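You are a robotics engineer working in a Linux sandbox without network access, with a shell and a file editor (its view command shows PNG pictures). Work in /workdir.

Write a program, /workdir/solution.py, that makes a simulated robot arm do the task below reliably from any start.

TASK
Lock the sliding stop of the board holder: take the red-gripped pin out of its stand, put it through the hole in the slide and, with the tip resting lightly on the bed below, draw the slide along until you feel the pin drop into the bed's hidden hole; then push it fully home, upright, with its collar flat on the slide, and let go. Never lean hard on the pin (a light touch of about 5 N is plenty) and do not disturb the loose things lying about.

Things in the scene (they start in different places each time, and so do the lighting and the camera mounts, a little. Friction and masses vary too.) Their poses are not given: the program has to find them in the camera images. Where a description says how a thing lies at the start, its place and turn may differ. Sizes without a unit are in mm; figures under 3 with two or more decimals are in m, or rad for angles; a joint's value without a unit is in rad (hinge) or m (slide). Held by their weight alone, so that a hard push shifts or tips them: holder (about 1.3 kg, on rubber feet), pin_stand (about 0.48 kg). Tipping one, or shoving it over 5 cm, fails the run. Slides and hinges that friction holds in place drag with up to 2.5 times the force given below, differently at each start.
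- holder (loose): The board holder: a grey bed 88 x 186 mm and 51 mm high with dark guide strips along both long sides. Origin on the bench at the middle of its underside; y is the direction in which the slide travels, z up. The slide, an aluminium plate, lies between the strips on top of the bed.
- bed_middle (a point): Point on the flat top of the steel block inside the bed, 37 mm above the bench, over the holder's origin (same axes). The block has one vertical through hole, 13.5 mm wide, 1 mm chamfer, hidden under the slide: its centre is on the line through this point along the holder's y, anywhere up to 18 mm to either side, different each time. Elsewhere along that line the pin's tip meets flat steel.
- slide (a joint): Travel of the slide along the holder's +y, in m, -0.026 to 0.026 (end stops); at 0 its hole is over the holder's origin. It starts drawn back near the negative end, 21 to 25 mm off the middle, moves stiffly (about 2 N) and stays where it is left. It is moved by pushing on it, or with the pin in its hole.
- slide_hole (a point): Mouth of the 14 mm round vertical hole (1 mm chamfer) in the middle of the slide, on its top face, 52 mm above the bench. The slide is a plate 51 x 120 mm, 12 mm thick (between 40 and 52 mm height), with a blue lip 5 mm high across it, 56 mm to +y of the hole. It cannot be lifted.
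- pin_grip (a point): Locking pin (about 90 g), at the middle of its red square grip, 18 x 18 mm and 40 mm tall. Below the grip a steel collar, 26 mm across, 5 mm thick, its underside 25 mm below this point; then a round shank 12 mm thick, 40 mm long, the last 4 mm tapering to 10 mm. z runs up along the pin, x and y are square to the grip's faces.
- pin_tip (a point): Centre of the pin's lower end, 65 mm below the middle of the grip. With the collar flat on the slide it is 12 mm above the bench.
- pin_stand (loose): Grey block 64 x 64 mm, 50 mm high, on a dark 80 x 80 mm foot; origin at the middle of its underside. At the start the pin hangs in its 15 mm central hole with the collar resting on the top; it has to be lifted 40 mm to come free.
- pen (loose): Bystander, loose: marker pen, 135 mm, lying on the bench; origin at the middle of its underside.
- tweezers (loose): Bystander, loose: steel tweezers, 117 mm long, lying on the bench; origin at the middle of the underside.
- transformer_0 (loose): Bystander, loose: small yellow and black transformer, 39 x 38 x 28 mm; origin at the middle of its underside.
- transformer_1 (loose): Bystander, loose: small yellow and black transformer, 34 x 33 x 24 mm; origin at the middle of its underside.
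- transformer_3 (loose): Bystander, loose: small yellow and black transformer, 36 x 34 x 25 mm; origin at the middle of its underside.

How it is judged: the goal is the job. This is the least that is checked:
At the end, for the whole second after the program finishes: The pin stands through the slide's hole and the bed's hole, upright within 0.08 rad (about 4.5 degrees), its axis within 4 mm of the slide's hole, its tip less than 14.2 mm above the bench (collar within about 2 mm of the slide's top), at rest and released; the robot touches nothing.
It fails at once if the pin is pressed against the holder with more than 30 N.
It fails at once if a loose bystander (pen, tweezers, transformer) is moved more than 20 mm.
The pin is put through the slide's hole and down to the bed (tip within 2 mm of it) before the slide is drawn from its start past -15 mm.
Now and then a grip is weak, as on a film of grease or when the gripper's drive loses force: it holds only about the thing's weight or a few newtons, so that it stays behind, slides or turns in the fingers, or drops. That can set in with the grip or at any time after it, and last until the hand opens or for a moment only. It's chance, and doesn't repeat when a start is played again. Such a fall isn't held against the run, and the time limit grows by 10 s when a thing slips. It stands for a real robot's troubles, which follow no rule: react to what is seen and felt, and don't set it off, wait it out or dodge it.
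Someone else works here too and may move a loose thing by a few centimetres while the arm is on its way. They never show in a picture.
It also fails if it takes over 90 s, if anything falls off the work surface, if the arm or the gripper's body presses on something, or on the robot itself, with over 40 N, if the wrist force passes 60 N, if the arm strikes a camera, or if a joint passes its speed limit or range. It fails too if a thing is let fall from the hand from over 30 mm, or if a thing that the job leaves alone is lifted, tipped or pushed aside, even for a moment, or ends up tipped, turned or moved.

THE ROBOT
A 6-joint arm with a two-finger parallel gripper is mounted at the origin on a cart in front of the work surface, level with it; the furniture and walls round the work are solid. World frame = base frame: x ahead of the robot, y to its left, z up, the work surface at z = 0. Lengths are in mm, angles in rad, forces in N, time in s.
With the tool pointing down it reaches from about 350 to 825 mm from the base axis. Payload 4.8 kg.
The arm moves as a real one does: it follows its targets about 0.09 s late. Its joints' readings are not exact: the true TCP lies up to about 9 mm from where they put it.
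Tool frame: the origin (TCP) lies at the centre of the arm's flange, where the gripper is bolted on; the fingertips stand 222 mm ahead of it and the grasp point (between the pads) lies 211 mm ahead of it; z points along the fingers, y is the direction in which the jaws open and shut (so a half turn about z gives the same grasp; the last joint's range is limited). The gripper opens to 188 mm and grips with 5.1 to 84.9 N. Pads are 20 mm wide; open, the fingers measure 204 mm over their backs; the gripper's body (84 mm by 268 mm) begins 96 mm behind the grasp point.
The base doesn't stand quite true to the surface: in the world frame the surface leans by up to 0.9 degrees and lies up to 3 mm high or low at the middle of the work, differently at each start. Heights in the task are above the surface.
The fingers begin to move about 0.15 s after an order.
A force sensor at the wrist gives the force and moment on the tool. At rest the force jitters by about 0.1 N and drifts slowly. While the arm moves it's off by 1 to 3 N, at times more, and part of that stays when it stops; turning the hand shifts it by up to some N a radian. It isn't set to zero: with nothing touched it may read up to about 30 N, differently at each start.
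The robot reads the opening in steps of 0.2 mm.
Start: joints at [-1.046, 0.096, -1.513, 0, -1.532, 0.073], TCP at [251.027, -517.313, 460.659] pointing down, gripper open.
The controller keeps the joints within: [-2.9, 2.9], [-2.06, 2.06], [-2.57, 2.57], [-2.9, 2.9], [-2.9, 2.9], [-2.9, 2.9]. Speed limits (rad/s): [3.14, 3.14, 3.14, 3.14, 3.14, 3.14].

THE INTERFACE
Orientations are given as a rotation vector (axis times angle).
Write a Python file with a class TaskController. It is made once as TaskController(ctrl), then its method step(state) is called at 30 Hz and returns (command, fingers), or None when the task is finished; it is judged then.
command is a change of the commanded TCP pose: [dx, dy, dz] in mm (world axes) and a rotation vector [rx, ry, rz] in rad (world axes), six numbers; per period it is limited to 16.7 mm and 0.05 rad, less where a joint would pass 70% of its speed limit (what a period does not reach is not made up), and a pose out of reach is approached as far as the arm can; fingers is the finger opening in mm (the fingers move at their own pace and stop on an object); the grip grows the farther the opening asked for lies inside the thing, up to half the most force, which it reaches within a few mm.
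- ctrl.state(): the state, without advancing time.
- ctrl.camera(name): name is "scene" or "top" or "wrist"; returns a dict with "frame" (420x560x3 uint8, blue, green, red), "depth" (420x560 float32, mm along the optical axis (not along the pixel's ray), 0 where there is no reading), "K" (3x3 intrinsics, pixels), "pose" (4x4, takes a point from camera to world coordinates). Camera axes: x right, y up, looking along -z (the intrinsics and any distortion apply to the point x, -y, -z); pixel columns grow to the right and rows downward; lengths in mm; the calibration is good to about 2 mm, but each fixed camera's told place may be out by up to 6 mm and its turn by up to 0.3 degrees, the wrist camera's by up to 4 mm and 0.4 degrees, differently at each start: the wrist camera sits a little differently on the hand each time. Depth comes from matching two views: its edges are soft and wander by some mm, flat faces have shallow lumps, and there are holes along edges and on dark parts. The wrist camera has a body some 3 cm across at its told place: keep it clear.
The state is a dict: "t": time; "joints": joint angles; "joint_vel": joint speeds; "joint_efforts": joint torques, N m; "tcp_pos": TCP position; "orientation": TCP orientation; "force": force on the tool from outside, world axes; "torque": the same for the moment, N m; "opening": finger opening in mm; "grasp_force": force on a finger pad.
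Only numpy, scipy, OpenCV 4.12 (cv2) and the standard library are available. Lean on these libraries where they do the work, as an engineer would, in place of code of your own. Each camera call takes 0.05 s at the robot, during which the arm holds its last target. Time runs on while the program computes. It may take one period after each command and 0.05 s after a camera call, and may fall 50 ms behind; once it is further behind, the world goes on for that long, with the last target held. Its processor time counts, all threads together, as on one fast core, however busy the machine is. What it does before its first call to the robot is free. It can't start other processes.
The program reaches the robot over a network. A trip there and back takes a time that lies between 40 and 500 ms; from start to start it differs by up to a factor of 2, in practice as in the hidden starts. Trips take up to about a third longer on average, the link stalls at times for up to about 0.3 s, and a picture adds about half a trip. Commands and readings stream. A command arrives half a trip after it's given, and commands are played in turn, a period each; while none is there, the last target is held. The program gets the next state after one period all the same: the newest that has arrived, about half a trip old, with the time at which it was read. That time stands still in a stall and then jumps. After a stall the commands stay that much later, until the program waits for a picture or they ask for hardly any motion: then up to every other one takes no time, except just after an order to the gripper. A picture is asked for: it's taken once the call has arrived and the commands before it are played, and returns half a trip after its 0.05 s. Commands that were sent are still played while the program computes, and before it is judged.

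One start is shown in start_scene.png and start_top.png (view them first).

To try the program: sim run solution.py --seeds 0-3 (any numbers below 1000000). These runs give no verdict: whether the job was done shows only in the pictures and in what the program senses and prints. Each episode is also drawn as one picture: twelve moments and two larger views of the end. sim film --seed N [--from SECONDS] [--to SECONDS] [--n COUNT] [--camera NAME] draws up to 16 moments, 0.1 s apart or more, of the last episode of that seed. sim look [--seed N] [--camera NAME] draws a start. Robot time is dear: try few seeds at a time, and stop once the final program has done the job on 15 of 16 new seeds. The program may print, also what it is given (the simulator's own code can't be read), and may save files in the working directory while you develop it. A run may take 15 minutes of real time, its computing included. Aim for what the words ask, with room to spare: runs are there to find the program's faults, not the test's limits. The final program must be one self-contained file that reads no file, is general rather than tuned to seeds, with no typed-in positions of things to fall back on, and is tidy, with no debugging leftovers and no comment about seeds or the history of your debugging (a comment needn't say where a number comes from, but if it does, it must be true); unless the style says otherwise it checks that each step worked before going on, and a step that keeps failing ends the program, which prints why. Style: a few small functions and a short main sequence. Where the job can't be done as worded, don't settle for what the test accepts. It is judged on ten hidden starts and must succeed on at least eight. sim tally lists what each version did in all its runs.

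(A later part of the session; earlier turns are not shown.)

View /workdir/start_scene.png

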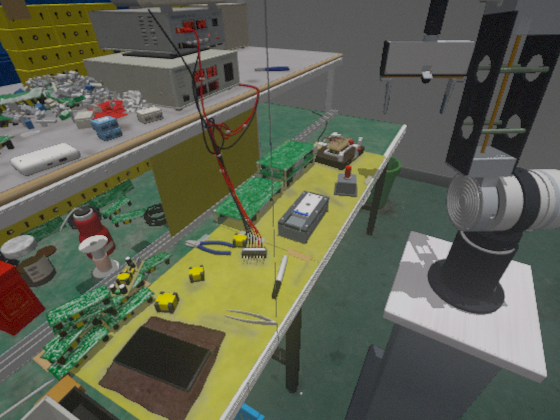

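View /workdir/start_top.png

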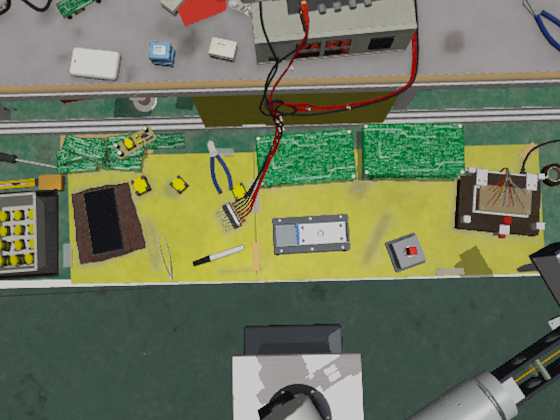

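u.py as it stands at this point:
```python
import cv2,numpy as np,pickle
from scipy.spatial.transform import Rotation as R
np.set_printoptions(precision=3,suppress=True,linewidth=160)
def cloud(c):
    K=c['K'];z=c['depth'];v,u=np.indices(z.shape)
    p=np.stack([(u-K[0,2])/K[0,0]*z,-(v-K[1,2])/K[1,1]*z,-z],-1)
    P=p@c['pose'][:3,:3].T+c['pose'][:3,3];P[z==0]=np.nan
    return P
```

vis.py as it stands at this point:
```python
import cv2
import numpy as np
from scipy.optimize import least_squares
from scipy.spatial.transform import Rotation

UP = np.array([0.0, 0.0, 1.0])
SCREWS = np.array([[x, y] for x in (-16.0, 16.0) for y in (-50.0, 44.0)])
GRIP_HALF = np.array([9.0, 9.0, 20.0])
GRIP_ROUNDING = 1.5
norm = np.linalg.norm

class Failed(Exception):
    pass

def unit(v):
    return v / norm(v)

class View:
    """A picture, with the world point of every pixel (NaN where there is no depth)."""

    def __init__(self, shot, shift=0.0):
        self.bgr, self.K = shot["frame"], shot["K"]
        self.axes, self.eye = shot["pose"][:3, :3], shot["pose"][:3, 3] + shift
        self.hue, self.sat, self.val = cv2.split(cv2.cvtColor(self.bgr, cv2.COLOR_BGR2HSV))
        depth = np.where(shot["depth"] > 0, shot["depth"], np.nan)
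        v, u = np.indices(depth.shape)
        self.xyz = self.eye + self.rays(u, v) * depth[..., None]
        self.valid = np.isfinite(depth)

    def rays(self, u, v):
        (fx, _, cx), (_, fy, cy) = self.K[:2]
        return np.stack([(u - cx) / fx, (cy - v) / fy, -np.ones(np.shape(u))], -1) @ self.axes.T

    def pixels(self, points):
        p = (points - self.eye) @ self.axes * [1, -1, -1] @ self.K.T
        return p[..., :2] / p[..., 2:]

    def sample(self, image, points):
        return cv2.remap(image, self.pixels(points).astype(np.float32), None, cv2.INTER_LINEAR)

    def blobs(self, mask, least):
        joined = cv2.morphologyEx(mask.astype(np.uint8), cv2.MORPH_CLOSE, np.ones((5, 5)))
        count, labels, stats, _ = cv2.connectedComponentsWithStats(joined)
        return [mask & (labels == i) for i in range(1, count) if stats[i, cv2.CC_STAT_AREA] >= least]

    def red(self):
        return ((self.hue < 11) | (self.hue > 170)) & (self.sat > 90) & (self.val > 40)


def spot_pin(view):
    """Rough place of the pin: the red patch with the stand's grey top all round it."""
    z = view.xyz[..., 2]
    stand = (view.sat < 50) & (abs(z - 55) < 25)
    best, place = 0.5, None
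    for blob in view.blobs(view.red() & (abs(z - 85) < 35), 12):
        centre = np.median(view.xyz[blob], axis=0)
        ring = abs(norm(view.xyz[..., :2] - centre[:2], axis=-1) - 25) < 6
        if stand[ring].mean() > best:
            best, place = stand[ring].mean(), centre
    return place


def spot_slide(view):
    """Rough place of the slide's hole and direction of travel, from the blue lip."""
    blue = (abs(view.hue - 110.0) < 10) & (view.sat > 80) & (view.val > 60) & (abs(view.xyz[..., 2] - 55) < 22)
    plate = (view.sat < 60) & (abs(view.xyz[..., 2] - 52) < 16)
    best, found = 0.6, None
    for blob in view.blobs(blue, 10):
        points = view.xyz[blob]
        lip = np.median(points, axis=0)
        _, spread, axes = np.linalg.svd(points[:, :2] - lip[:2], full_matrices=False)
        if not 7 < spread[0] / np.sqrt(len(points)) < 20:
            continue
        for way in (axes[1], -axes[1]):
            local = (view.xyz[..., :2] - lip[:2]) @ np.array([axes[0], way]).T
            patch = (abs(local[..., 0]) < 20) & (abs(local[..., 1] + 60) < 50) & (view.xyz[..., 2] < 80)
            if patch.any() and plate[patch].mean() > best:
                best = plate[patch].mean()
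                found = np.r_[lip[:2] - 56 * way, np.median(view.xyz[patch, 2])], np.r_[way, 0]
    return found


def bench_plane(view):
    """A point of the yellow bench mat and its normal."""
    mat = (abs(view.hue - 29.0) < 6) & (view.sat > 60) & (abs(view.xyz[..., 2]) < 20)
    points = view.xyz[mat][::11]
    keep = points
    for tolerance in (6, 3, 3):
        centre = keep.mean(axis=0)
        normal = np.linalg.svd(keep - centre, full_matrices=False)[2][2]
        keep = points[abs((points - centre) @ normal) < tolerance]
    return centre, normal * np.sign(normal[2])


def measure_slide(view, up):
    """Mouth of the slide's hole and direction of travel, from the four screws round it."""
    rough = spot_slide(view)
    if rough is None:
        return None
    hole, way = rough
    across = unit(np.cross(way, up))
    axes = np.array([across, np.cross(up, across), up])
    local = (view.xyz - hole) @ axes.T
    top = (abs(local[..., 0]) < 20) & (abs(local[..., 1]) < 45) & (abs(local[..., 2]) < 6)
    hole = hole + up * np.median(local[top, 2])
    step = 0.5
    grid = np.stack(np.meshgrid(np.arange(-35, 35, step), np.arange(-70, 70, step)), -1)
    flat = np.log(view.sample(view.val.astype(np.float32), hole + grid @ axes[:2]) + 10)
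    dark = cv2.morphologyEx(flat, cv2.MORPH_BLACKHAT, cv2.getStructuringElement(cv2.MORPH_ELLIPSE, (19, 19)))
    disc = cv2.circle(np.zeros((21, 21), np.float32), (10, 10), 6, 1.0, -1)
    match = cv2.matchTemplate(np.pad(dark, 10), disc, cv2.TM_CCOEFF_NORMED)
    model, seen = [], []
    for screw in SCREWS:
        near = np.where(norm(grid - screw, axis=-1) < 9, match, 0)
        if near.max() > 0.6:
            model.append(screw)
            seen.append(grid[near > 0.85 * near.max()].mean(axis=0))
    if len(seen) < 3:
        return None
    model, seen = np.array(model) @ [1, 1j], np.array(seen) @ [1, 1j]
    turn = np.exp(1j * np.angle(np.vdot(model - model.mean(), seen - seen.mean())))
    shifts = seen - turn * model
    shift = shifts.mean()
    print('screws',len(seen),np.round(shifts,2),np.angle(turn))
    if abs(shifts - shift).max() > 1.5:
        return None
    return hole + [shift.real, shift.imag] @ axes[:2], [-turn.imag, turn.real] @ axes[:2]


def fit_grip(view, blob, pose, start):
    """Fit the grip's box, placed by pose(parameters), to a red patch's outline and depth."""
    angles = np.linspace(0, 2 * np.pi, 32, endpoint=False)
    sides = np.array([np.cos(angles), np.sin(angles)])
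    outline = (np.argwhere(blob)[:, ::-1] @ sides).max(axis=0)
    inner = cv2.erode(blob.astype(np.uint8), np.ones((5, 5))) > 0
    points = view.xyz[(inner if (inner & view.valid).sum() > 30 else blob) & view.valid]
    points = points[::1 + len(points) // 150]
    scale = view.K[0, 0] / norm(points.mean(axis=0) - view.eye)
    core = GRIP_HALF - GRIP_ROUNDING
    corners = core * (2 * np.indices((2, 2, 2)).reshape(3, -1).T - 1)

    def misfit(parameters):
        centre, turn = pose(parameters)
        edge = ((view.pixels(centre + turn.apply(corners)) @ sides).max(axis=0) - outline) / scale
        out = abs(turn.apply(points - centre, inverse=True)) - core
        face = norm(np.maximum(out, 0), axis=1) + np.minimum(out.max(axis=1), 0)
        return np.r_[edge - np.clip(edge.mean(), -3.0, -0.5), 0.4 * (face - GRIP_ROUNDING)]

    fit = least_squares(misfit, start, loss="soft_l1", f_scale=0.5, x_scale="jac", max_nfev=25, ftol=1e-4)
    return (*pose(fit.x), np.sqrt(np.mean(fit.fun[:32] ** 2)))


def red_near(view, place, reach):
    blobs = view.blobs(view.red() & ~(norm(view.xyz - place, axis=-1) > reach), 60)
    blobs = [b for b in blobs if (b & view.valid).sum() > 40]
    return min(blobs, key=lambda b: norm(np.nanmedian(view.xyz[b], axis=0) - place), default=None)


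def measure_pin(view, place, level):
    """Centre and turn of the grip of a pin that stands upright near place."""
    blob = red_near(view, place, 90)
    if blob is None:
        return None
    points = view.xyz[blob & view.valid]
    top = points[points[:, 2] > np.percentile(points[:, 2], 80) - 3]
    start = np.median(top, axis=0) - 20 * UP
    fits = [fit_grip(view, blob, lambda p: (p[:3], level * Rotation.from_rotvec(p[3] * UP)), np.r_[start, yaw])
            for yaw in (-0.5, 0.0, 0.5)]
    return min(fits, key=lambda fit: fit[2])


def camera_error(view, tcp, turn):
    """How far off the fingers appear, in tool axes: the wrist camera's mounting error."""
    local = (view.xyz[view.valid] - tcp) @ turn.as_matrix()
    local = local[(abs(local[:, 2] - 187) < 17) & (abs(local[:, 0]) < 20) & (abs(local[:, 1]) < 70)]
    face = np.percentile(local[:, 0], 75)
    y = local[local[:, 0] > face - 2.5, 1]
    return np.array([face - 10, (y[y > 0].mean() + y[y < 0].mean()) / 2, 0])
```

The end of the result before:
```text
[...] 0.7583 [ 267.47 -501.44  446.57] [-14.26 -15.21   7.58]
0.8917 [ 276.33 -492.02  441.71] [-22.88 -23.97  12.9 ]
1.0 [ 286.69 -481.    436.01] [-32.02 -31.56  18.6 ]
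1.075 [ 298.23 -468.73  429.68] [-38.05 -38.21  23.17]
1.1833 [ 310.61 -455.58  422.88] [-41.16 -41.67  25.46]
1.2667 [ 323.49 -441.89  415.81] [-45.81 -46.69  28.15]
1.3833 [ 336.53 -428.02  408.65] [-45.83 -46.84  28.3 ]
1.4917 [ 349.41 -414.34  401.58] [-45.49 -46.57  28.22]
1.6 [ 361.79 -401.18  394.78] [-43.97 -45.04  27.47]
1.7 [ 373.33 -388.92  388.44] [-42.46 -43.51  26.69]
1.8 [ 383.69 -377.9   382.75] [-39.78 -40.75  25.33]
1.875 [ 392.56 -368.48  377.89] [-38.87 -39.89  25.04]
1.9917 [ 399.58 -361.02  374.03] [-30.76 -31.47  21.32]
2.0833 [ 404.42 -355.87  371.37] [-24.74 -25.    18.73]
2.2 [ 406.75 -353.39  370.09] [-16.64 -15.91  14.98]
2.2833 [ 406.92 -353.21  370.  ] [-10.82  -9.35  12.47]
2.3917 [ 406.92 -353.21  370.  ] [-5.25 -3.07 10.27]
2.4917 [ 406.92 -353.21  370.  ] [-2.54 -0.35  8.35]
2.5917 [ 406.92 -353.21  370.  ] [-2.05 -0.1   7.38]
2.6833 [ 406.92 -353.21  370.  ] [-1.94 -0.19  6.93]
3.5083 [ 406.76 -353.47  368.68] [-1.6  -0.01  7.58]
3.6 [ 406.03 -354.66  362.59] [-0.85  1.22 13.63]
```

```bash
cd /workdir; cat > a7.py <<'E'
from u import *
from vis import *
log,p=pickle.load(open('d2.pkl','rb'))
st,c=p[0];err=camera_error(View(c),st['tcp_pos'],R.from_rotvec(st['orientation']));print(err)
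FLIP=R.from_rotvec([np.pi,0,0])
for st,c in p[2:]:
    t=R.from_rotvec(st['orientation']);tcp=st['tcp_pos'];v=View(c,-t.apply(err))
    g=tcp+t.apply([0,0,209]);b=red_near(v,g,70)
    cen,tu,e=fit_grip(v,b,lambda q:(tcp+t.apply(q[:3]),t*R.from_rotvec([0,q[3],0])*FLIP),[0,0,209,0.])
    print(round(st['t'],1),t.inv().apply(cen-tcp),(t.inv()*tu*FLIP).as_rotvec(),t.inv().apply(cen-tcp+tu.apply([0,0,-65])),round(e,2),end=' | ')
    cen,tu,e=fit_grip(v,b,lambda q:(tcp+t.apply(q[:3]),t*R.from_rotvec(q[3:])*FLIP),[0,0,209,0.,0,0])
    print(t.inv().apply(cen-tcp),(t.inv()*tu*FLIP).as_rotvec(),round(e,2))
E
python3 a7.py
```

```text
[-3.001 -0.311  0.   ]
5.1 [ -0.527  -0.541 252.946] [-0.    -0.057 -0.   ] [ -4.233  -0.541 317.84 ] 0.55 | [ 10.549  -2.939 215.418] [-0.1   -0.542  0.015] 0.91
7.0 [ -0.021  -0.296 209.06 ] [-0.  0.  0.] [  0.01   -0.296 274.06 ] 0.26 | [ -0.024  -0.273 209.063] [-0.008 -0.002  0.026] 0.22
9.2 [ -0.271   0.555 208.556] [-0.     0.002  0.   ] [ -0.164   0.555 273.555] 0.19 | [ -0.271   0.504 208.546] [0.013 0.007 0.013] 0.18
11.3 [ -0.348   0.675 208.655] [-0.    -0.002 -0.   ] [ -0.486   0.675 273.655] 0.35 | [ -0.331   0.642 208.651] [0.017 0.005 0.011] 0.3
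13.8 [ -0.267   0.83  208.537] [-0.     0.012  0.   ] [  0.523   0.83  273.532] 0.32 | [ -0.285   0.741 208.539] [0.023 0.012 0.003] 0.22
15.6 [  0.139   0.817 208.614] [-0.    -0.003 -0.   ] [ -0.055   0.817 273.613] 0.29 | [  0.134   0.745 208.622] [ 0.02  -0.003 -0.003] 0.18
25.9 [ -0.124   0.816 208.615] [-0.    -0.001 -0.   ] [ -0.178   0.816 273.615] 0.3 | [ -0.135   0.746 208.623] [ 0.022 -0.001  0.006] 0.2
40.6 [ -0.259   0.899 208.605] [-0.    -0.008  0.   ] [ -0.749   0.899 273.603] 0.25 | [ -0.265   0.851 208.613] [ 0.016 -0.008 -0.004] 0.19
```

```bash
cd /workdir; cat > solution.py <<'E'
"""Lock the board holder's sliding stop with the red-gripped pin.

The top camera finds the pin and the holder roughly and the wrist camera measures them;
the bed and its hidden hole are found by touch. Every motion is a generator that yields
one command per control period. Lengths are in mm, forces in N, angles in rad.
"""
import cv2
import numpy as np
from numpy.linalg import norm
from scipy.optimize import least_squares
from scipy.spatial.transform import Rotation

DT = 1 / 30
UP = np.array([0.0, 0.0, 1.0])
FLIP = Rotation.from_rotvec([np.pi, 0, 0])  # between an upright pin's axes and the tool's

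GRIP_HALF = np.array([9.0, 9.0, 20.0])
GRIP_ROUNDING = 1.5
GRIP_TO_TIP = 65.0
BED_DEPTH = 15.0   # of the bed, below the slide's top
HOME_DEPTH = 40.0  # of the tip, below the slide's top, when the collar is seated
SCREWS = np.array([[x, y] for x in (-16.0, 16.0) for y in (-50.0, 44.0)])  # about the slide's hole

GRASP = 209.0      # from the flange to the middle of the held grip
OPEN, SHUT = 50.0, 8.0
TOUCH = 1.8        # force that counts as contact
PRESS = 4.5        # force with which the pin rests on things
DRAW_SPEED = 3.0
DRAW_SPAN = 47.0
ATTEMPTS = 5


class Failed(Exception):
    """A step did not work."""


def unit(v):
    return v / norm(v)


def about_z(angle):
    return Rotation.from_rotvec(angle * UP)


# ---------------------------------------------------------------- seeing

class View:
    """A picture, with the world point of every pixel (NaN where there is no depth)."""

    def __init__(self, shot, shift=0.0):
        self.K, self.axes, self.eye = shot["K"], shot["pose"][:3, :3], shot["pose"][:3, 3] + shift
        self.hue, self.sat, self.val = cv2.split(cv2.cvtColor(shot["frame"], cv2.COLOR_BGR2HSV))
        self.red = ((self.hue < 11) | (self.hue > 170)) & (self.sat > 90) & (self.val > 40)
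        self.valid = shot["depth"] > 0
        (fx, _, cx), (_, fy, cy) = self.K[:2]
        v, u = np.indices(self.valid.shape)
        rays = np.dstack([(u - cx) / fx, (cy - v) / fy, -np.ones(u.shape)]) @ self.axes.T
        self.xyz = self.eye + rays * np.where(self.valid, shot["depth"], np.nan)[..., None]
        self.z = self.xyz[..., 2]

    def pixels(self, points):
        p = (points - self.eye) @ self.axes * [1, -1, -1] @ self.K.T
        return p[..., :2] / p[..., 2:]


def blobs(mask, least):
    joined = cv2.morphologyEx(mask.astype(np.uint8), cv2.MORPH_CLOSE, np.ones((5, 5)))
    count, labels, stats, _ = cv2.connectedComponentsWithStats(joined)
    return [mask & (labels == i) for i in range(1, count) if stats[i, cv2.CC_STAT_AREA] >= least]


def spot_pin(view):
    """Rough place of the pin: the red patch with the stand's grey top all round it."""
    stand = (view.sat < 50) & (abs(view.z - 55) < 25)
    best, place = 0.5, None
    for blob in blobs(view.red & (abs(view.z - 85) < 35), 12):
        centre = np.median(view.xyz[blob], axis=0)
        ring = abs(norm(view.xyz[..., :2] - centre[:2], axis=-1) - 25) < 6
        if stand[ring].mean() > best:
            best, place = stand[ring].mean(), centre
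    if place is None:
        raise Failed("the pin is not seen in its stand")
    return place


def spot_slide(view):
    """Rough place of the slide's hole and its direction of travel, from the blue lip."""
    blue = (abs(view.hue - 110.0) < 10) & (view.sat > 80) & (view.val > 60) & (abs(view.z - 55) < 22)
    plate = (view.sat < 60) & (abs(view.z - 52) < 16)
    best, found = 0.6, None
    for blob in blobs(blue, 10):
        points = view.xyz[blob][:, :2]
        lip = points.mean(axis=0)
        _, spread, axes = np.linalg.svd(points - lip, full_matrices=False)
        if not 7 < spread[0] / np.sqrt(len(points)) < 20:
            continue
        for way in (axes[1], -axes[1]):
            local = (view.xyz[..., :2] - lip) @ np.array([axes[0], way]).T
            patch = (abs(local[..., 0]) < 20) & (abs(local[..., 1] + 60) < 50) & (view.z < 80)
            if patch.any() and plate[patch].mean() > best:
                best = plate[patch].mean()
                found = np.r_[lip - 56 * way, np.median(view.z[patch])], np.r_[way, 0]
    if found is None:
        raise Failed("the slide's blue lip is not seen")
    return found


def bench_normal(view):
    """Normal of the yellow mat on the bench."""
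    mat = (abs(view.hue - 29.0) < 6) & (view.sat > 60) & (abs(view.z) < 20)
    keep = points = view.xyz[mat][::11]
    if len(points) < 200:
        raise Failed("the bench is not seen")
    for tolerance in (6, 3, 3):
        centre = keep.mean(axis=0)
        normal = np.linalg.svd(keep - centre, full_matrices=False)[2][2]
        keep = points[abs((points - centre) @ normal) < tolerance]
    return normal * np.sign(normal[2])


def find_screws(view, hole, axes):
    """Pairs (expected, seen) of the slide's dark screws, as complex numbers in its plane."""
    grid = np.dstack(np.meshgrid(np.arange(-35, 35, 0.5), np.arange(-70, 70, 0.5)))
    where = view.pixels(hole + grid @ axes[:2]).astype(np.float32)
    flat = np.log(cv2.remap(view.val.astype(np.float32), where, None, cv2.INTER_LINEAR) + 10)
    dark = cv2.morphologyEx(flat, cv2.MORPH_BLACKHAT, cv2.getStructuringElement(cv2.MORPH_ELLIPSE, (19, 19)))
    disc = cv2.circle(np.zeros((21, 21), np.float32), (10, 10), 6, 1.0, -1)
    match = cv2.matchTemplate(np.pad(dark, 10), disc, cv2.TM_CCOEFF_NORMED)
    pairs = []
    for screw in SCREWS:
        near = np.where(norm(grid - screw, axis=-1) < 8, match, 0)
        if near.max() > 0.6:
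            pairs.append([screw, grid[near > 0.85 * near.max()].mean(axis=0)])
    return np.reshape(pairs, (-1, 2, 2)) @ [1, 1j]


def measure_slide(view, up):
    """Mouth of the slide's hole and the slide's turn, from the screws round the hole."""
    hole, way = spot_slide(view)
    across = unit(np.cross(way, up))
    axes = np.array([across, np.cross(up, across), up])
    local = (view.xyz - hole) @ axes.T
    hole = hole + up * np.median(local[(abs(local) < [20, 45, 6]).all(axis=-1), 2])
    pairs = find_screws(view, hole, axes)
    while len(pairs) >= 3:
        model, seen = pairs.T
        yaw = np.angle(np.vdot(model - model.mean(), seen - seen.mean()))
        shifts = seen - np.exp(1j * yaw) * model
        shift = shifts.mean()
        if abs(shifts - shift).max() < 1.0:
            return hole + [shift.real, shift.imag] @ axes[:2], Rotation.from_matrix(axes.T) * about_z(yaw)
        pairs = np.delete(pairs, abs(shifts - shift).argmax(), axis=0)
    raise Failed("the slide's screws are not seen")


def red_near(view, place, reach):
    found = [b for b in blobs(view.red & ~(norm(view.xyz - place, axis=-1) > reach), 60)
             if (b & view.valid).sum() > 40]
    if not found:
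        raise Failed("the pin is not where it should be")
    return min(found, key=lambda b: norm(np.nanmedian(view.xyz[b], axis=0) - place))


def fit_grip(view, blob, pose, starts):
    """Fit the grip's box, placed by pose(parameters), to a red patch's outline and depth."""
    angles = np.linspace(0, 2 * np.pi, 32, endpoint=False)
    sides = np.array([np.cos(angles), np.sin(angles)])
    outline = (np.argwhere(blob)[:, ::-1] @ sides).max(axis=0)
    inner = (cv2.erode(blob.astype(np.uint8), np.ones((5, 5))) > 0) & view.valid
    points = view.xyz[inner if inner.sum() > 30 else blob & view.valid]
    points = points[::1 + len(points) // 150]
    scale = view.K[0, 0] / norm(points.mean(axis=0) - view.eye)
    core = GRIP_HALF - GRIP_ROUNDING
    corners = core * (2 * np.indices((2, 2, 2)).reshape(3, -1).T - 1)

    def misfit(parameters):
        centre, turn = pose(parameters)
        edge = ((view.pixels(centre + turn.apply(corners)) @ sides).max(axis=0) - outline) / scale
        out = abs(turn.apply(points - centre, inverse=True)) - core
        face = norm(np.maximum(out, 0), axis=1) + np.minimum(out.max(axis=1), 0)
        return np.r_[edge - np.clip(edge.mean(), -3.0, -0.5), 0.4 * (face - GRIP_ROUNDING)]

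    fits = [least_squares(misfit, start, loss="soft_l1", f_scale=0.5, x_scale="jac", max_nfev=25, ftol=1e-4)
            for start in starts]
    fit = min(fits, key=lambda f: f.cost)
    if np.std(fit.fun[:len(angles)]) > 1.2:
        raise Failed("the red patch does not fit the pin's grip")
    return fit.x


def measure_pin(view, place, level):
    """Middle of the grip and turn of a pin that stands near place, upright or leaning a little."""
    def pose(p):
        return p[:3], Rotation.from_rotvec([*p[4:], 0]) * level * about_z(p[3])

    blob = red_near(view, place, 80)
    points = view.xyz[blob & view.valid]
    middle = np.median(points[points[:, 2] > np.percentile(points[:, 2], 80) - 3], axis=0) - 20 * UP
    p = fit_grip(view, blob, pose, [np.r_[middle, yaw, 0, 0] for yaw in (-0.5, 0.0, 0.5)])
    return pose(p)


def camera_error(view, tcp, turn):
    """How far off the fingers appear, in tool axes: the wrist camera's mounting error."""
    local = turn.apply(view.xyz[view.valid] - tcp, inverse=True)
    local = local[(abs(local - [0, 0, 187]) < [20, 70, 17]).all(axis=1)]
    face = np.percentile(local[:, 0], 75)
    y = local[local[:, 0] > face - 2.5, 1]
    return np.array([face - 10, (y[y > 0].mean() + y[y < 0].mean()) / 2, 0])


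# ---------------------------------------------------------------- moving

class Arm:
    """The commanded pose, the newest readings, and where the pin sits in the hand."""

    def __init__(self, ctrl):
        self.ctrl = ctrl
        self.read(ctrl.state())
        self.goal, self.goal_turn = self.tcp, self.turn
        self.fingers = OPEN
        self.camera_error, self.bias = np.zeros(3), np.zeros(3)
        self.free_looks = 0
        self.held_tip, self.held_turn = (GRASP + GRIP_TO_TIP) * UP, FLIP

    def read(self, state):
        self.state, self.tcp = state, np.array(state["tcp_pos"])
        self.turn = Rotation.from_rotvec(state["orientation"])

    @property
    def force(self):
        return self.state["force"] - self.bias

    @property
    def tip(self):
        return self.tcp + self.turn.apply(self.held_tip)

    def step(self, shift=np.zeros(3), spin=np.zeros(3)):
        self.goal = self.goal + shift
        self.goal_turn = Rotation.from_rotvec(spin) * self.goal_turn
        yield np.r_[shift, spin]

    def wait(self, seconds):
        for _ in range(round(seconds / DT)):
            yield from self.step()

    def move(self, place, turn, point=GRASP * UP, speed=250.0):
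        """Bring a point of the hand to place, in a straight line, and the hand to turn."""
        start, start_turn = self.goal + self.goal_turn.apply(point), self.goal_turn
        spin = (turn * start_turn.inv()).as_rotvec()
        seconds = max(1.5 * norm(place - start) / speed, 1.5 * norm(spin), 0.2 + 0.05 * norm(place - start) ** 0.5)
        for u in np.linspace(0, 1, round(seconds / DT) + 1)[1:]:
            u = u * u * (3 - 2 * u)
            now = Rotation.from_rotvec(u * spin) * start_turn
            flange = start + u * (place - start) - now.apply(point)
            yield from self.step(flange - self.goal, (now * self.goal_turn.inv()).as_rotvec())

    def shift(self, by, speed=100.0):
        yield from self.move(self.goal + by, self.goal_turn, np.zeros(3), speed)

    def move_pin(self, tip, turn, speed=250.0):
        yield from self.move(tip, turn * self.held_turn.inv(), self.held_tip, speed)

    def grip(self, opening):
        """Order the fingers and wait until they have arrived or are squeezing something."""
        self.fingers = opening
        for _ in range(round(2.0 / DT)):
            yield from self.step()
            if abs(self.state["opening"] - opening) < 2 or opening == SHUT and self.state["grasp_force"] > 30:
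                return

    def look(self):
        """Come to rest and take a wrist picture."""
        yield from self.wait(0.4)
        shot = self.ctrl.camera("wrist")
        self.read(self.ctrl.state())
        if self.free_looks < 3:  # at rest in free air the readings tell the commanded pose
            self.free_looks += 1
            self.goal = self.goal + (self.tcp - self.goal) / self.free_looks
            spin = (self.turn * self.goal_turn.inv()).as_rotvec()
            self.goal_turn = Rotation.from_rotvec(spin / self.free_looks) * self.goal_turn
        return View(shot, -self.turn.apply(self.camera_error))

    def tare(self):
        readings = []
        for _ in range(6):
            yield from self.step()
            readings.append(self.state["force"])
        self.bias = np.mean(readings, axis=0)

    def feel(self, up, lead, sideways):
        """One period of force control: rest on what is there, else sink.

        The command never runs more than lead ahead of the measured height, which bounds the
        force however late the readings come.
        """
        push = self.force @ up
        wanted = lead if push < TOUCH else 0.08 * (PRESS - push)
        rise = (self.tcp - self.goal) @ up - wanted
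        yield from self.step(DT * (sideways + up * np.clip(rise / DT, -4 * lead, 12)))

    def give(self, up):
        """Sideways speed that relieves the side load on the pin."""
        load = self.force - up * (self.force @ up)
        return unit(load) * np.clip(0.8 * (norm(load) - 1.2), 0, 2.5) if load.any() else load

    def check_hold(self, view):
        """Measure the pin in the hand; return how far its tip has slipped."""
        def pose(p):
            return self.tcp + self.turn.apply(p[:3]), self.turn * Rotation.from_rotvec([0, p[3], 0]) * FLIP

        if not 15 < self.state["opening"] < 27:
            raise Failed("the pin is not in the hand")
        grip = self.held_tip + self.held_turn.apply(GRIP_TO_TIP * UP)
        blob = red_near(view, self.tcp + self.turn.apply(grip), 70)
        pitch = (self.held_turn * FLIP).as_rotvec()[1]
        x, _, z, pitch = fit_grip(view, blob, pose, [np.r_[grip + dz * UP, pitch] for dz in (0, 12)])
        before = self.held_tip
        self.held_turn = Rotation.from_rotvec([0, pitch, 0]) * FLIP
        self.held_tip = [x, 0, z] - self.held_turn.apply(GRIP_TO_TIP * UP)
        return norm(self.held_tip - before)


# ---------------------------------------------------------------- the job

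class Scene:
    """What is known of the bench: its lean, and the last seen poses of the pin and the slide."""

    def __init__(self, view):
        self.pin = spot_pin(view)
        self.hole, way = spot_slide(view)
        self.slide = about_z(np.arctan2(-way[0], way[1]))
        self.up, self.level = UP, Rotation.identity()
        self.draw_start = None

    def see_slide(self, view):
        self.hole, self.slide = measure_slide(view, self.up)

    def depth(self, point):
        """How far a point is below the slide's top."""
        return (self.hole - point) @ self.up

    def upright(self):
        """Turn of the pin that makes the jaws open along the slide's travel."""
        way = self.slide.apply([0, 1, 0])
        return self.slide if way[1] > 0 else self.slide * about_z(np.pi)


def calibrate(arm, scene):
    """From above the pin, find the wrist camera's error and the lean of the bench."""
    yield from arm.move(np.r_[scene.pin[:2], 160], FLIP, speed=350)
    view = yield from arm.look()
    arm.camera_error = camera_error(view, arm.tcp, arm.turn)
    scene.up = bench_normal(view)
    scene.level = Rotation.align_vectors([scene.up], [UP])[0]
    return view


def grasp_pose(view, scene, near):
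    """Where to take a standing pin: the quarter turn closest to near, with the jaws about its tip."""
    scene.pin, turn = measure_pin(view, scene.pin, scene.level)
    yaw, wanted = ((scene.level.inv() * t).as_euler("ZYX")[0] for t in (turn, near))
    square = scene.level * about_z(wanted + (yaw - wanted + np.pi / 4) % (np.pi / 2) - np.pi / 4)
    lean = square.apply(turn.apply(UP), inverse=True)[1]
    return scene.pin - square.apply([0, GRIP_TO_TIP * lean * (abs(lean) > 0.06), 0]), square * FLIP


def take_pin(arm, scene, view):
    """Grasp the standing pin, looking again on the way down in case it has been moved."""
    place, turn = grasp_pose(view, scene, scene.level)
    for height in (42, 0):
        for _ in range(4):
            yield from arm.move(place + height * scene.up, turn, speed=150)
            aimed = place
            place, turn = grasp_pose((yield from arm.look()), scene, turn * FLIP)
            if norm(place - aimed) < (5 if height else 1.5):
                break
        else:
            raise Failed("the pin does not keep still")
    yield from arm.grip(SHUT)
    arm.held_tip, arm.held_turn = (GRASP + GRIP_TO_TIP) * UP, FLIP


def carry_to_slide(arm, scene):
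    """Lift the pin clear and bring its tip just over the slide's hole."""
    yield from arm.shift(68 * scene.up, 150)
    if arm.check_hold((yield from arm.look())) > 5:
        yield from arm.shift(max(0, 25 + scene.depth(arm.tip)) * scene.up)
    yield from arm.move_pin(scene.hole + 25 * scene.up + scene.upright().apply([-12, 0, 0]), scene.upright())
    for _ in range(5):
        view = yield from arm.look()
        arm.check_hold(view)
        scene.see_slide(view)
        hover = scene.hole + 5 * scene.up
        miss = norm(hover - arm.tip)
        if miss > 8:
            yield from arm.move_pin(hover + 6 * scene.up, scene.upright(), 120)
        yield from arm.move_pin(hover, scene.upright(), 60)
        if miss < 3:
            return
    raise Failed("the pin cannot be lined up with the slide's hole")


def lower(arm, scene, depth):
    """Lower the pin until it rests on something, expected at depth, or has gone 4 mm past that."""
    resting, reached = 0.0, scene.depth(arm.tip)
    for _ in range(round(20 / DT)):
        now = scene.depth(arm.tip)
        resting = resting + DT if arm.force @ scene.up > TOUCH and now < reached + 0.3 else 0.0
        reached = reached if resting else now
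        if resting > (0.3 if now > depth - 1.5 else 2.0) or now > depth + 4:
            return now
        lead = np.clip(depth - now - 0.7, 0.7, 2.5)
        yield from arm.feel(scene.up, lead, arm.give(scene.up))
    raise Failed("the pin does not come to rest")


def draw(arm, scene, direction):
    """Draw the slide with the tip resting on the bed; tell whether the tip sank."""
    up, across, way = scene.up, *scene.slide.apply([[1, 0, 0], [0, 1, 0]])
    bed = scene.depth(arm.tip)
    for _ in range(round(30 / DT)):
        depth, travel = scene.depth(arm.tip), (arm.tip - scene.draw_start) @ way
        if depth > bed + 0.7:
            return True
        if (travel > DRAW_SPAN if direction > 0 else travel < 0) or direction * arm.force @ way < -12:
            return False
        sideways = across * (arm.give(up) @ across)
        if arm.force @ up > TOUCH:
            bed += 0.01 * (depth - bed)
            sideways = sideways + direction * DRAW_SPEED * way
        yield from arm.feel(up, 0.7, sideways)
    return False


def confirm_hold(arm):
    if arm.check_hold((yield from arm.look())) > 2.5:
        raise Failed("the pin slipped in the fingers")


def lock(arm, scene):
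    """From over or in the slide's hole: down to the bed, along it into its hole, and home."""
    depth = yield from lower(arm, scene, BED_DEPTH)
    if depth < BED_DEPTH - 3:
        raise Failed("the pin is stopped short of the bed")
    if scene.draw_start is None:
        scene.draw_start = arm.tip
    direction = 1
    for _ in range(5):
        if depth < BED_DEPTH + 3 and not (yield from draw(arm, scene, direction)):
            direction = -direction
            continue
        depth = yield from lower(arm, scene, BED_DEPTH + 1)
        if depth > BED_DEPTH + 3:
            yield from confirm_hold(arm)
            if (yield from lower(arm, scene, HOME_DEPTH)) > HOME_DEPTH - 2:
                return
            raise Failed("the pin sticks on its way home")
    raise Failed("the bed's hole is not found")


def main(arm):
    scene = Scene(View(arm.ctrl.camera("top")))
    view = yield from calibrate(arm, scene)
    yield from take_pin(arm, scene, view)
    yield from carry_to_slide(arm, scene)
    yield from arm.tare()
    yield from lock(arm, scene)
    yield from arm.grip(OPEN)
    yield from arm.shift(45 * scene.up)
    view = yield from arm.look()
    scene.see_slide(view)
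    pin, turn = measure_pin(view, scene.hole + 25 * scene.up, scene.level)
    print('END', scene.slide.inv().apply(pin - scene.hole), scene.slide.inv().apply(turn.apply(UP)))


class TaskController:
    def __init__(self, ctrl):
        self.arm = Arm(ctrl)
        self.job = main(self.arm)

    def step(self, state):
        self.arm.read(state)
        try:
            return next(self.job), self.arm.fingers
        except StopIteration:
            return None
        except Failed as why:
            print("Giving up:", why)
            return None
E
cat > dbg.py <<'E'

# ---- development logging
import pickle as _pk, time as _tm, inspect as _in, traceback as _tb, os as _os
np.set_printoptions(precision=2,suppress=True,linewidth=170)
_L=[];_P=[];_S={'tag':[]}
def _wrap(name):
    f=globals()[name]
    def g(arm,*a,**k):
        if len(a) and isinstance(a[0],Scene): _S['scene']=a[0]
        _S['tag'].append(name);t=arm.state['t']
        try:
            r=yield from f(arm,*a,**k)
        except Failed as e:
            print(f"[{t:.1f}-{arm.state['t']:.1f}] {name} FAILED {e}");raise
        finally: _S['tag'].pop()
        print(f"[{t:.1f}-{arm.state['t']:.1f}] {name} ->",np.round(r,2) if isinstance(r,(float,bool)) else '',arm.force)
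        return r
    globals()[name]=g
for _n,_f in list(globals().items()):
    if _in.isgeneratorfunction(_f) and _n not in('main',) and not _n.startswith('_'): _wrap(_n)
_ch=Arm.check_hold
def _c(s,v):
    r=_ch(s,v);print(f"  hold t={s.state['t']:.1f}",s.held_tip,round(r,1),round((s.held_turn*FLIP).as_rotvec()[1],3),round(s.state['grasp_force'],1),round(s.state['opening'],1));return r
Arm.check_hold=_c
class _C:
    def __init__(s,c): s.c=c
    def state(s): return s.c.state()
    def camera(s,n):
        r=s.c.camera(n);_P.append((s.c.state(),r,n));return r
_T=TaskController
class TaskController(_T):
    def __init__(s,c): super().__init__(_C(c))
    def step(s,st):
        try: r=super().step(st)
        except Exception: print(_tb.format_exc());r=None
        a=s.arm;sc=_S.get('scene')
        if sc is not None:
            ax=sc.slide.inv()
            _L.append((st['t'],'/'.join(_S['tag']),ax.apply(a.tip-sc.hole),ax.apply(a.goal-a.tcp),ax.apply(a.force),st['grasp_force'],st['opening'],st))
        if r is None or (st['t']>88 and not _S.get('saved')):
            _S['saved']=1
            n=f"/workdir/logs/{int(_tm.time()*10)%10**7}.pkl";_pk.dump((_L,_P),open(n,'wb'));print('log',n,'camerr',a.camera_error)
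            F=np.array([l[4] for l in _L if l[1].endswith('draw')])
            if len(F): print('draw Fz mean/max',F[:,2].mean().round(1),F[:,2].max().round(1),'Fy',F[:,1].mean().round(1),abs(F[:,1]).max().round(1),'touch',(F[:,2]>TOUCH).mean().round(2))
        return r
E
cat > plot.py <<'E'
import sys
from u import *
def plot(fn):
    L,P=pickle.load(open(fn,'rb'));L=[l for l in L if any(k in l[1] for k in('lock','lower','draw','home'))]
    im=np.full((480,1600,3),255,'uint8')
    if not L: return im
    t=np.array([l[0] for l in L]);X=(t-t[0])/(t[-1]-t[0])*1560+30
    def line(v,y0,s,c): cv2.polylines(im,[np.c_[X,y0-np.array(v)*s].astype('int32')],False,c,1,cv2.LINE_AA)
    for f in(-5,0,5,10): cv2.line(im,(0,150-f*12),(1600,150-f*12),(210,210,210));cv2.putText(im,str(f),(0,150-f*12),0,.4,(0,0,0))
    for z in(0,-15,-40): cv2.line(im,(0,260-z*5),(1600,260-z*5),(210,210,210))
    for k,c in enumerate([(0,0,255),(0,160,0),(255,0,0)]):
        line([l[4][k] for l in L],150,12,c);line([l[2][k]*(1 if k==2 else -1) for l in L],260,5,c)
    line([l[3][2] for l in L],400,20,(255,0,255));line([l[3][1] for l in L],400,20,(0,200,200));cv2.line(im,(0,400),(1600,400),(210,210,210))
    for i in range(len(L)):
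        if i==0 or L[i][1]!=L[i-1][1]: cv2.line(im,(int(X[i]),0),(int(X[i]),480),(150,150,150));cv2.putText(im,f"{t[i]:.1f} {L[i][1].split('/')[-1]}",(int(X[i]),12+12*(i%3)),0,.4,(0,0,0))
    return im
cv2.imwrite('m.png',np.vstack([plot(f) for f in sys.argv[1:]]))
E
mkdir -p logs; cat solution.py dbg.py > dev.py; sim run dev.py --seeds 2-4; python3 plot.py $(ls -t logs/*|head -3|tac)
```

View /workdir/m.png

```text
seed 2: ran (25.9 s, 0.55 s of it while the program computed)
  peaks (forces smoothed over 0.04 s; joint_speed as a share of its limit): {'wrist_N': 9.05, 'joint_speed': 0.3}; upsets: ['holder was moved 19 mm at 8.8 s']
  printed:
    [0.0-2.8] calibrate ->  [-0.22 -0.08 -8.68]
    [2.8-6.5] take_pin ->  [ 0.12 -1.02 -7.96]
      hold t=7.9 [  0.63   0.   273.44] 0.8 0.008 42.4 17.7
      hold t=10.0 [  0.61   0.   273.55] 0.1 0.007 42.4 17.7
      hold t=11.7 [  0.32   0.   273.22] 0.4 -0.003 42.4 17.7
    [6.5-12.0] carry_to_slide ->  [ 0.05 -0.39 -9.39]
    [12.1-16.1] lower -> 14.91 [-0.45  0.29  2.61]
    Traceback (most recent call last):
      File "/workdir/dev.py", line 524, in step
        try: r=super().step(st)
               ~~~~~~~~~~~~^^^^
      File "/workdir/dev.py", line 485, in step
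        return next(self.job), self.arm.fingers
               ~~~~^^^^^^^^^^
      File "/workdir/dev.py", line 468, in main
        yield from lock(arm, scene)
      File "/workdir/dev.py", line 502, in g
        r=yield from f(arm,*a,**k)
          ^^^^^^^^^^^^^^^^^^^^^^^^
      File "/workdir/dev.py", line 450, in lock
        if depth < BED_DEPTH + 3 and not (yield from draw(arm, scene, direction)):
                                          ^^^^^^^^^^^^^^^^^^^^^^^^^^^^^^^^^^^^^^
      File "/workdir/dev.py", line 506, in g
        print(f"[{t:.1f}-{arm.state['t']:.1f}] {name} ->",np.round(r,2) if isinstance(r,(float,bool)) else '',arm.force)
                                                          ~~~~~~~~^^^^^
    numpy._core._exceptions._UFuncOutputCastingError: Cannot cast ufunc 'multiply' output from dtype('float64') to dtype('bool') with casting rule 'same_kind'
    
    log /workdir/logs/2178571.pkl camerr [-3.07 -0.24  0.  ]
    draw Fz mean/max 8.3 10.7 Fy -3.2 4.6 touch 1.0
seed 3: ran (30.67 s, 0.55 s of it while the program computed)
  peaks (forces smoothed over 0.04 s; joint_speed as a share of its limit): {'wrist_N': 10.89, 'joint_speed': 0.46}; upsets: ['holder was moved 25 mm at 1.6 s']
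  printed:
    [0.0-3.5] calibrate ->  [ 1.14  0.04 -0.05]
    [3.5-7.4] take_pin ->  [1.87 0.37 0.21]
      hold t=8.8 [ -0.22   0.   274.  ] 0.2 0.0 42.4 17.9
      hold t=10.8 [ -0.85   0.   273.5 ] 0.8 -0.008 42.4 17.9
      hold t=12.4 [ -0.27   0.   273.62] 0.6 -0.008 42.4 17.9
    [7.4-12.7] carry_to_slide ->  [ 1.15  0.33 -1.32]
    [12.9-16.5] lower -> 14.85 [ 0.13 -0.05  3.45]
    Traceback (most recent call last):
      File "/workdir/dev.py", line 524, in step
        try: r=super().step(st)
               ~~~~~~~~~~~~^^^^
      File "/workdir/dev.py", line 485, in step
        return next(self.job), self.arm.fingers
               ~~~~^^^^^^^^^^
      File "/workdir/dev.py", line 468, in main
        yield from lock(arm, scene)
      File "/workdir/dev.py", line 502, in g
        r=yield from f(arm,*a,**k)
          ^^^^^^^^^^^^^^^^^^^^^^^^
      File "/workdir/dev.py", line 450, in lock
        if depth < BED_DEPTH + 3 and not (yield from draw(arm, scene, direction)):
                                          ^^^^^^^^^^^^^^^^^^^^^^^^^^^^^^^^^^^^^^
      File "/workdir/dev.py", line 506, in g
        print(f"[{t:.1f}-{arm.state['t']:.1f}] {name} ->",np.round(r,2) if isinstance(r,(float,bool)) else '',arm.force)
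                                                          ~~~~~~~~^^^^^
    numpy._core._exceptions._UFuncOutputCastingError: Cannot cast ufunc 'multiply' output from dtype('float64') to dtype('bool') with casting rule 'same_kind'
    
    log /workdir/logs/2178629.pkl camerr [-0.46 -0.46  0.  ]
    draw Fz mean/max 9.6 12.4 Fy -3.7 4.8 touch 1.0
seed 4: ran (29.4 s, 0.52 s of it while the program computed)
  peaks (forces smoothed over 0.04 s; joint_speed as a share of its limit): {'wrist_N': 6.81, 'joint_speed': 0.43}
  printed:
    [0.0-2.6] calibrate ->  [-3.06 -1.37 -3.1 ]
    [2.6-6.3] take_pin ->  [-0.92 -0.53 -3.03]
      hold t=7.6 [  0.33   0.   274.01] 0.3 -0.008 42.4 17.7
      hold t=9.8 [  0.89   0.   273.54] 0.7 -0.001 42.4 17.7
      hold t=11.3 [  0.81   0.   273.6 ] 0.1 -0.005 42.4 17.7
    [6.3-11.6] carry_to_slide ->  [-3.54 -1.39 -3.9 ]
    [11.8-15.0] lower -> 14.68 [-0.22  0.03  3.83]
    Traceback (most recent call last):
      File "/workdir/dev.py", line 524, in step
        try: r=super().step(st)
               ~~~~~~~~~~~~^^^^
      File "/workdir/dev.py", line 485, in step
        return next(self.job), self.arm.fingers
               ~~~~^^^^^^^^^^
      File "/workdir/dev.py", line 468, in main
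        yield from lock(arm, scene)
      File "/workdir/dev.py", line 502, in g
        r=yield from f(arm,*a,**k)
          ^^^^^^^^^^^^^^^^^^^^^^^^
      File "/workdir/dev.py", line 450, in lock
        if depth < BED_DEPTH + 3 and not (yield from draw(arm, scene, direction)):
                                          ^^^^^^^^^^^^^^^^^^^^^^^^^^^^^^^^^^^^^^
      File "/workdir/dev.py", line 506, in g
        print(f"[{t:.1f}-{arm.state['t']:.1f}] {name} ->",np.round(r,2) if isinstance(r,(float,bool)) else '',arm.force)
                                                          ~~~~~~~~^^^^^
    numpy._core._exceptions._UFuncOutputCastingError: Cannot cast ufunc 'multiply' output from dtype('float64') to dtype('bool') with casting rule 'same_kind'
    
    log /workdir/logs/2178610.pkl camerr [ 0.44 -0.68  0.  ]
    draw Fz mean/max 7.6 8.8 Fy -3.3 4.0 touch 1.0
seed 2 drawn, picture: /workdir/pics/film_6_2.png
seed 3 drawn, picture: /workdir/pics/film_6_3.png
seed 4 drawn, picture: /workdir/pics/film_6_4.png
3 run
```

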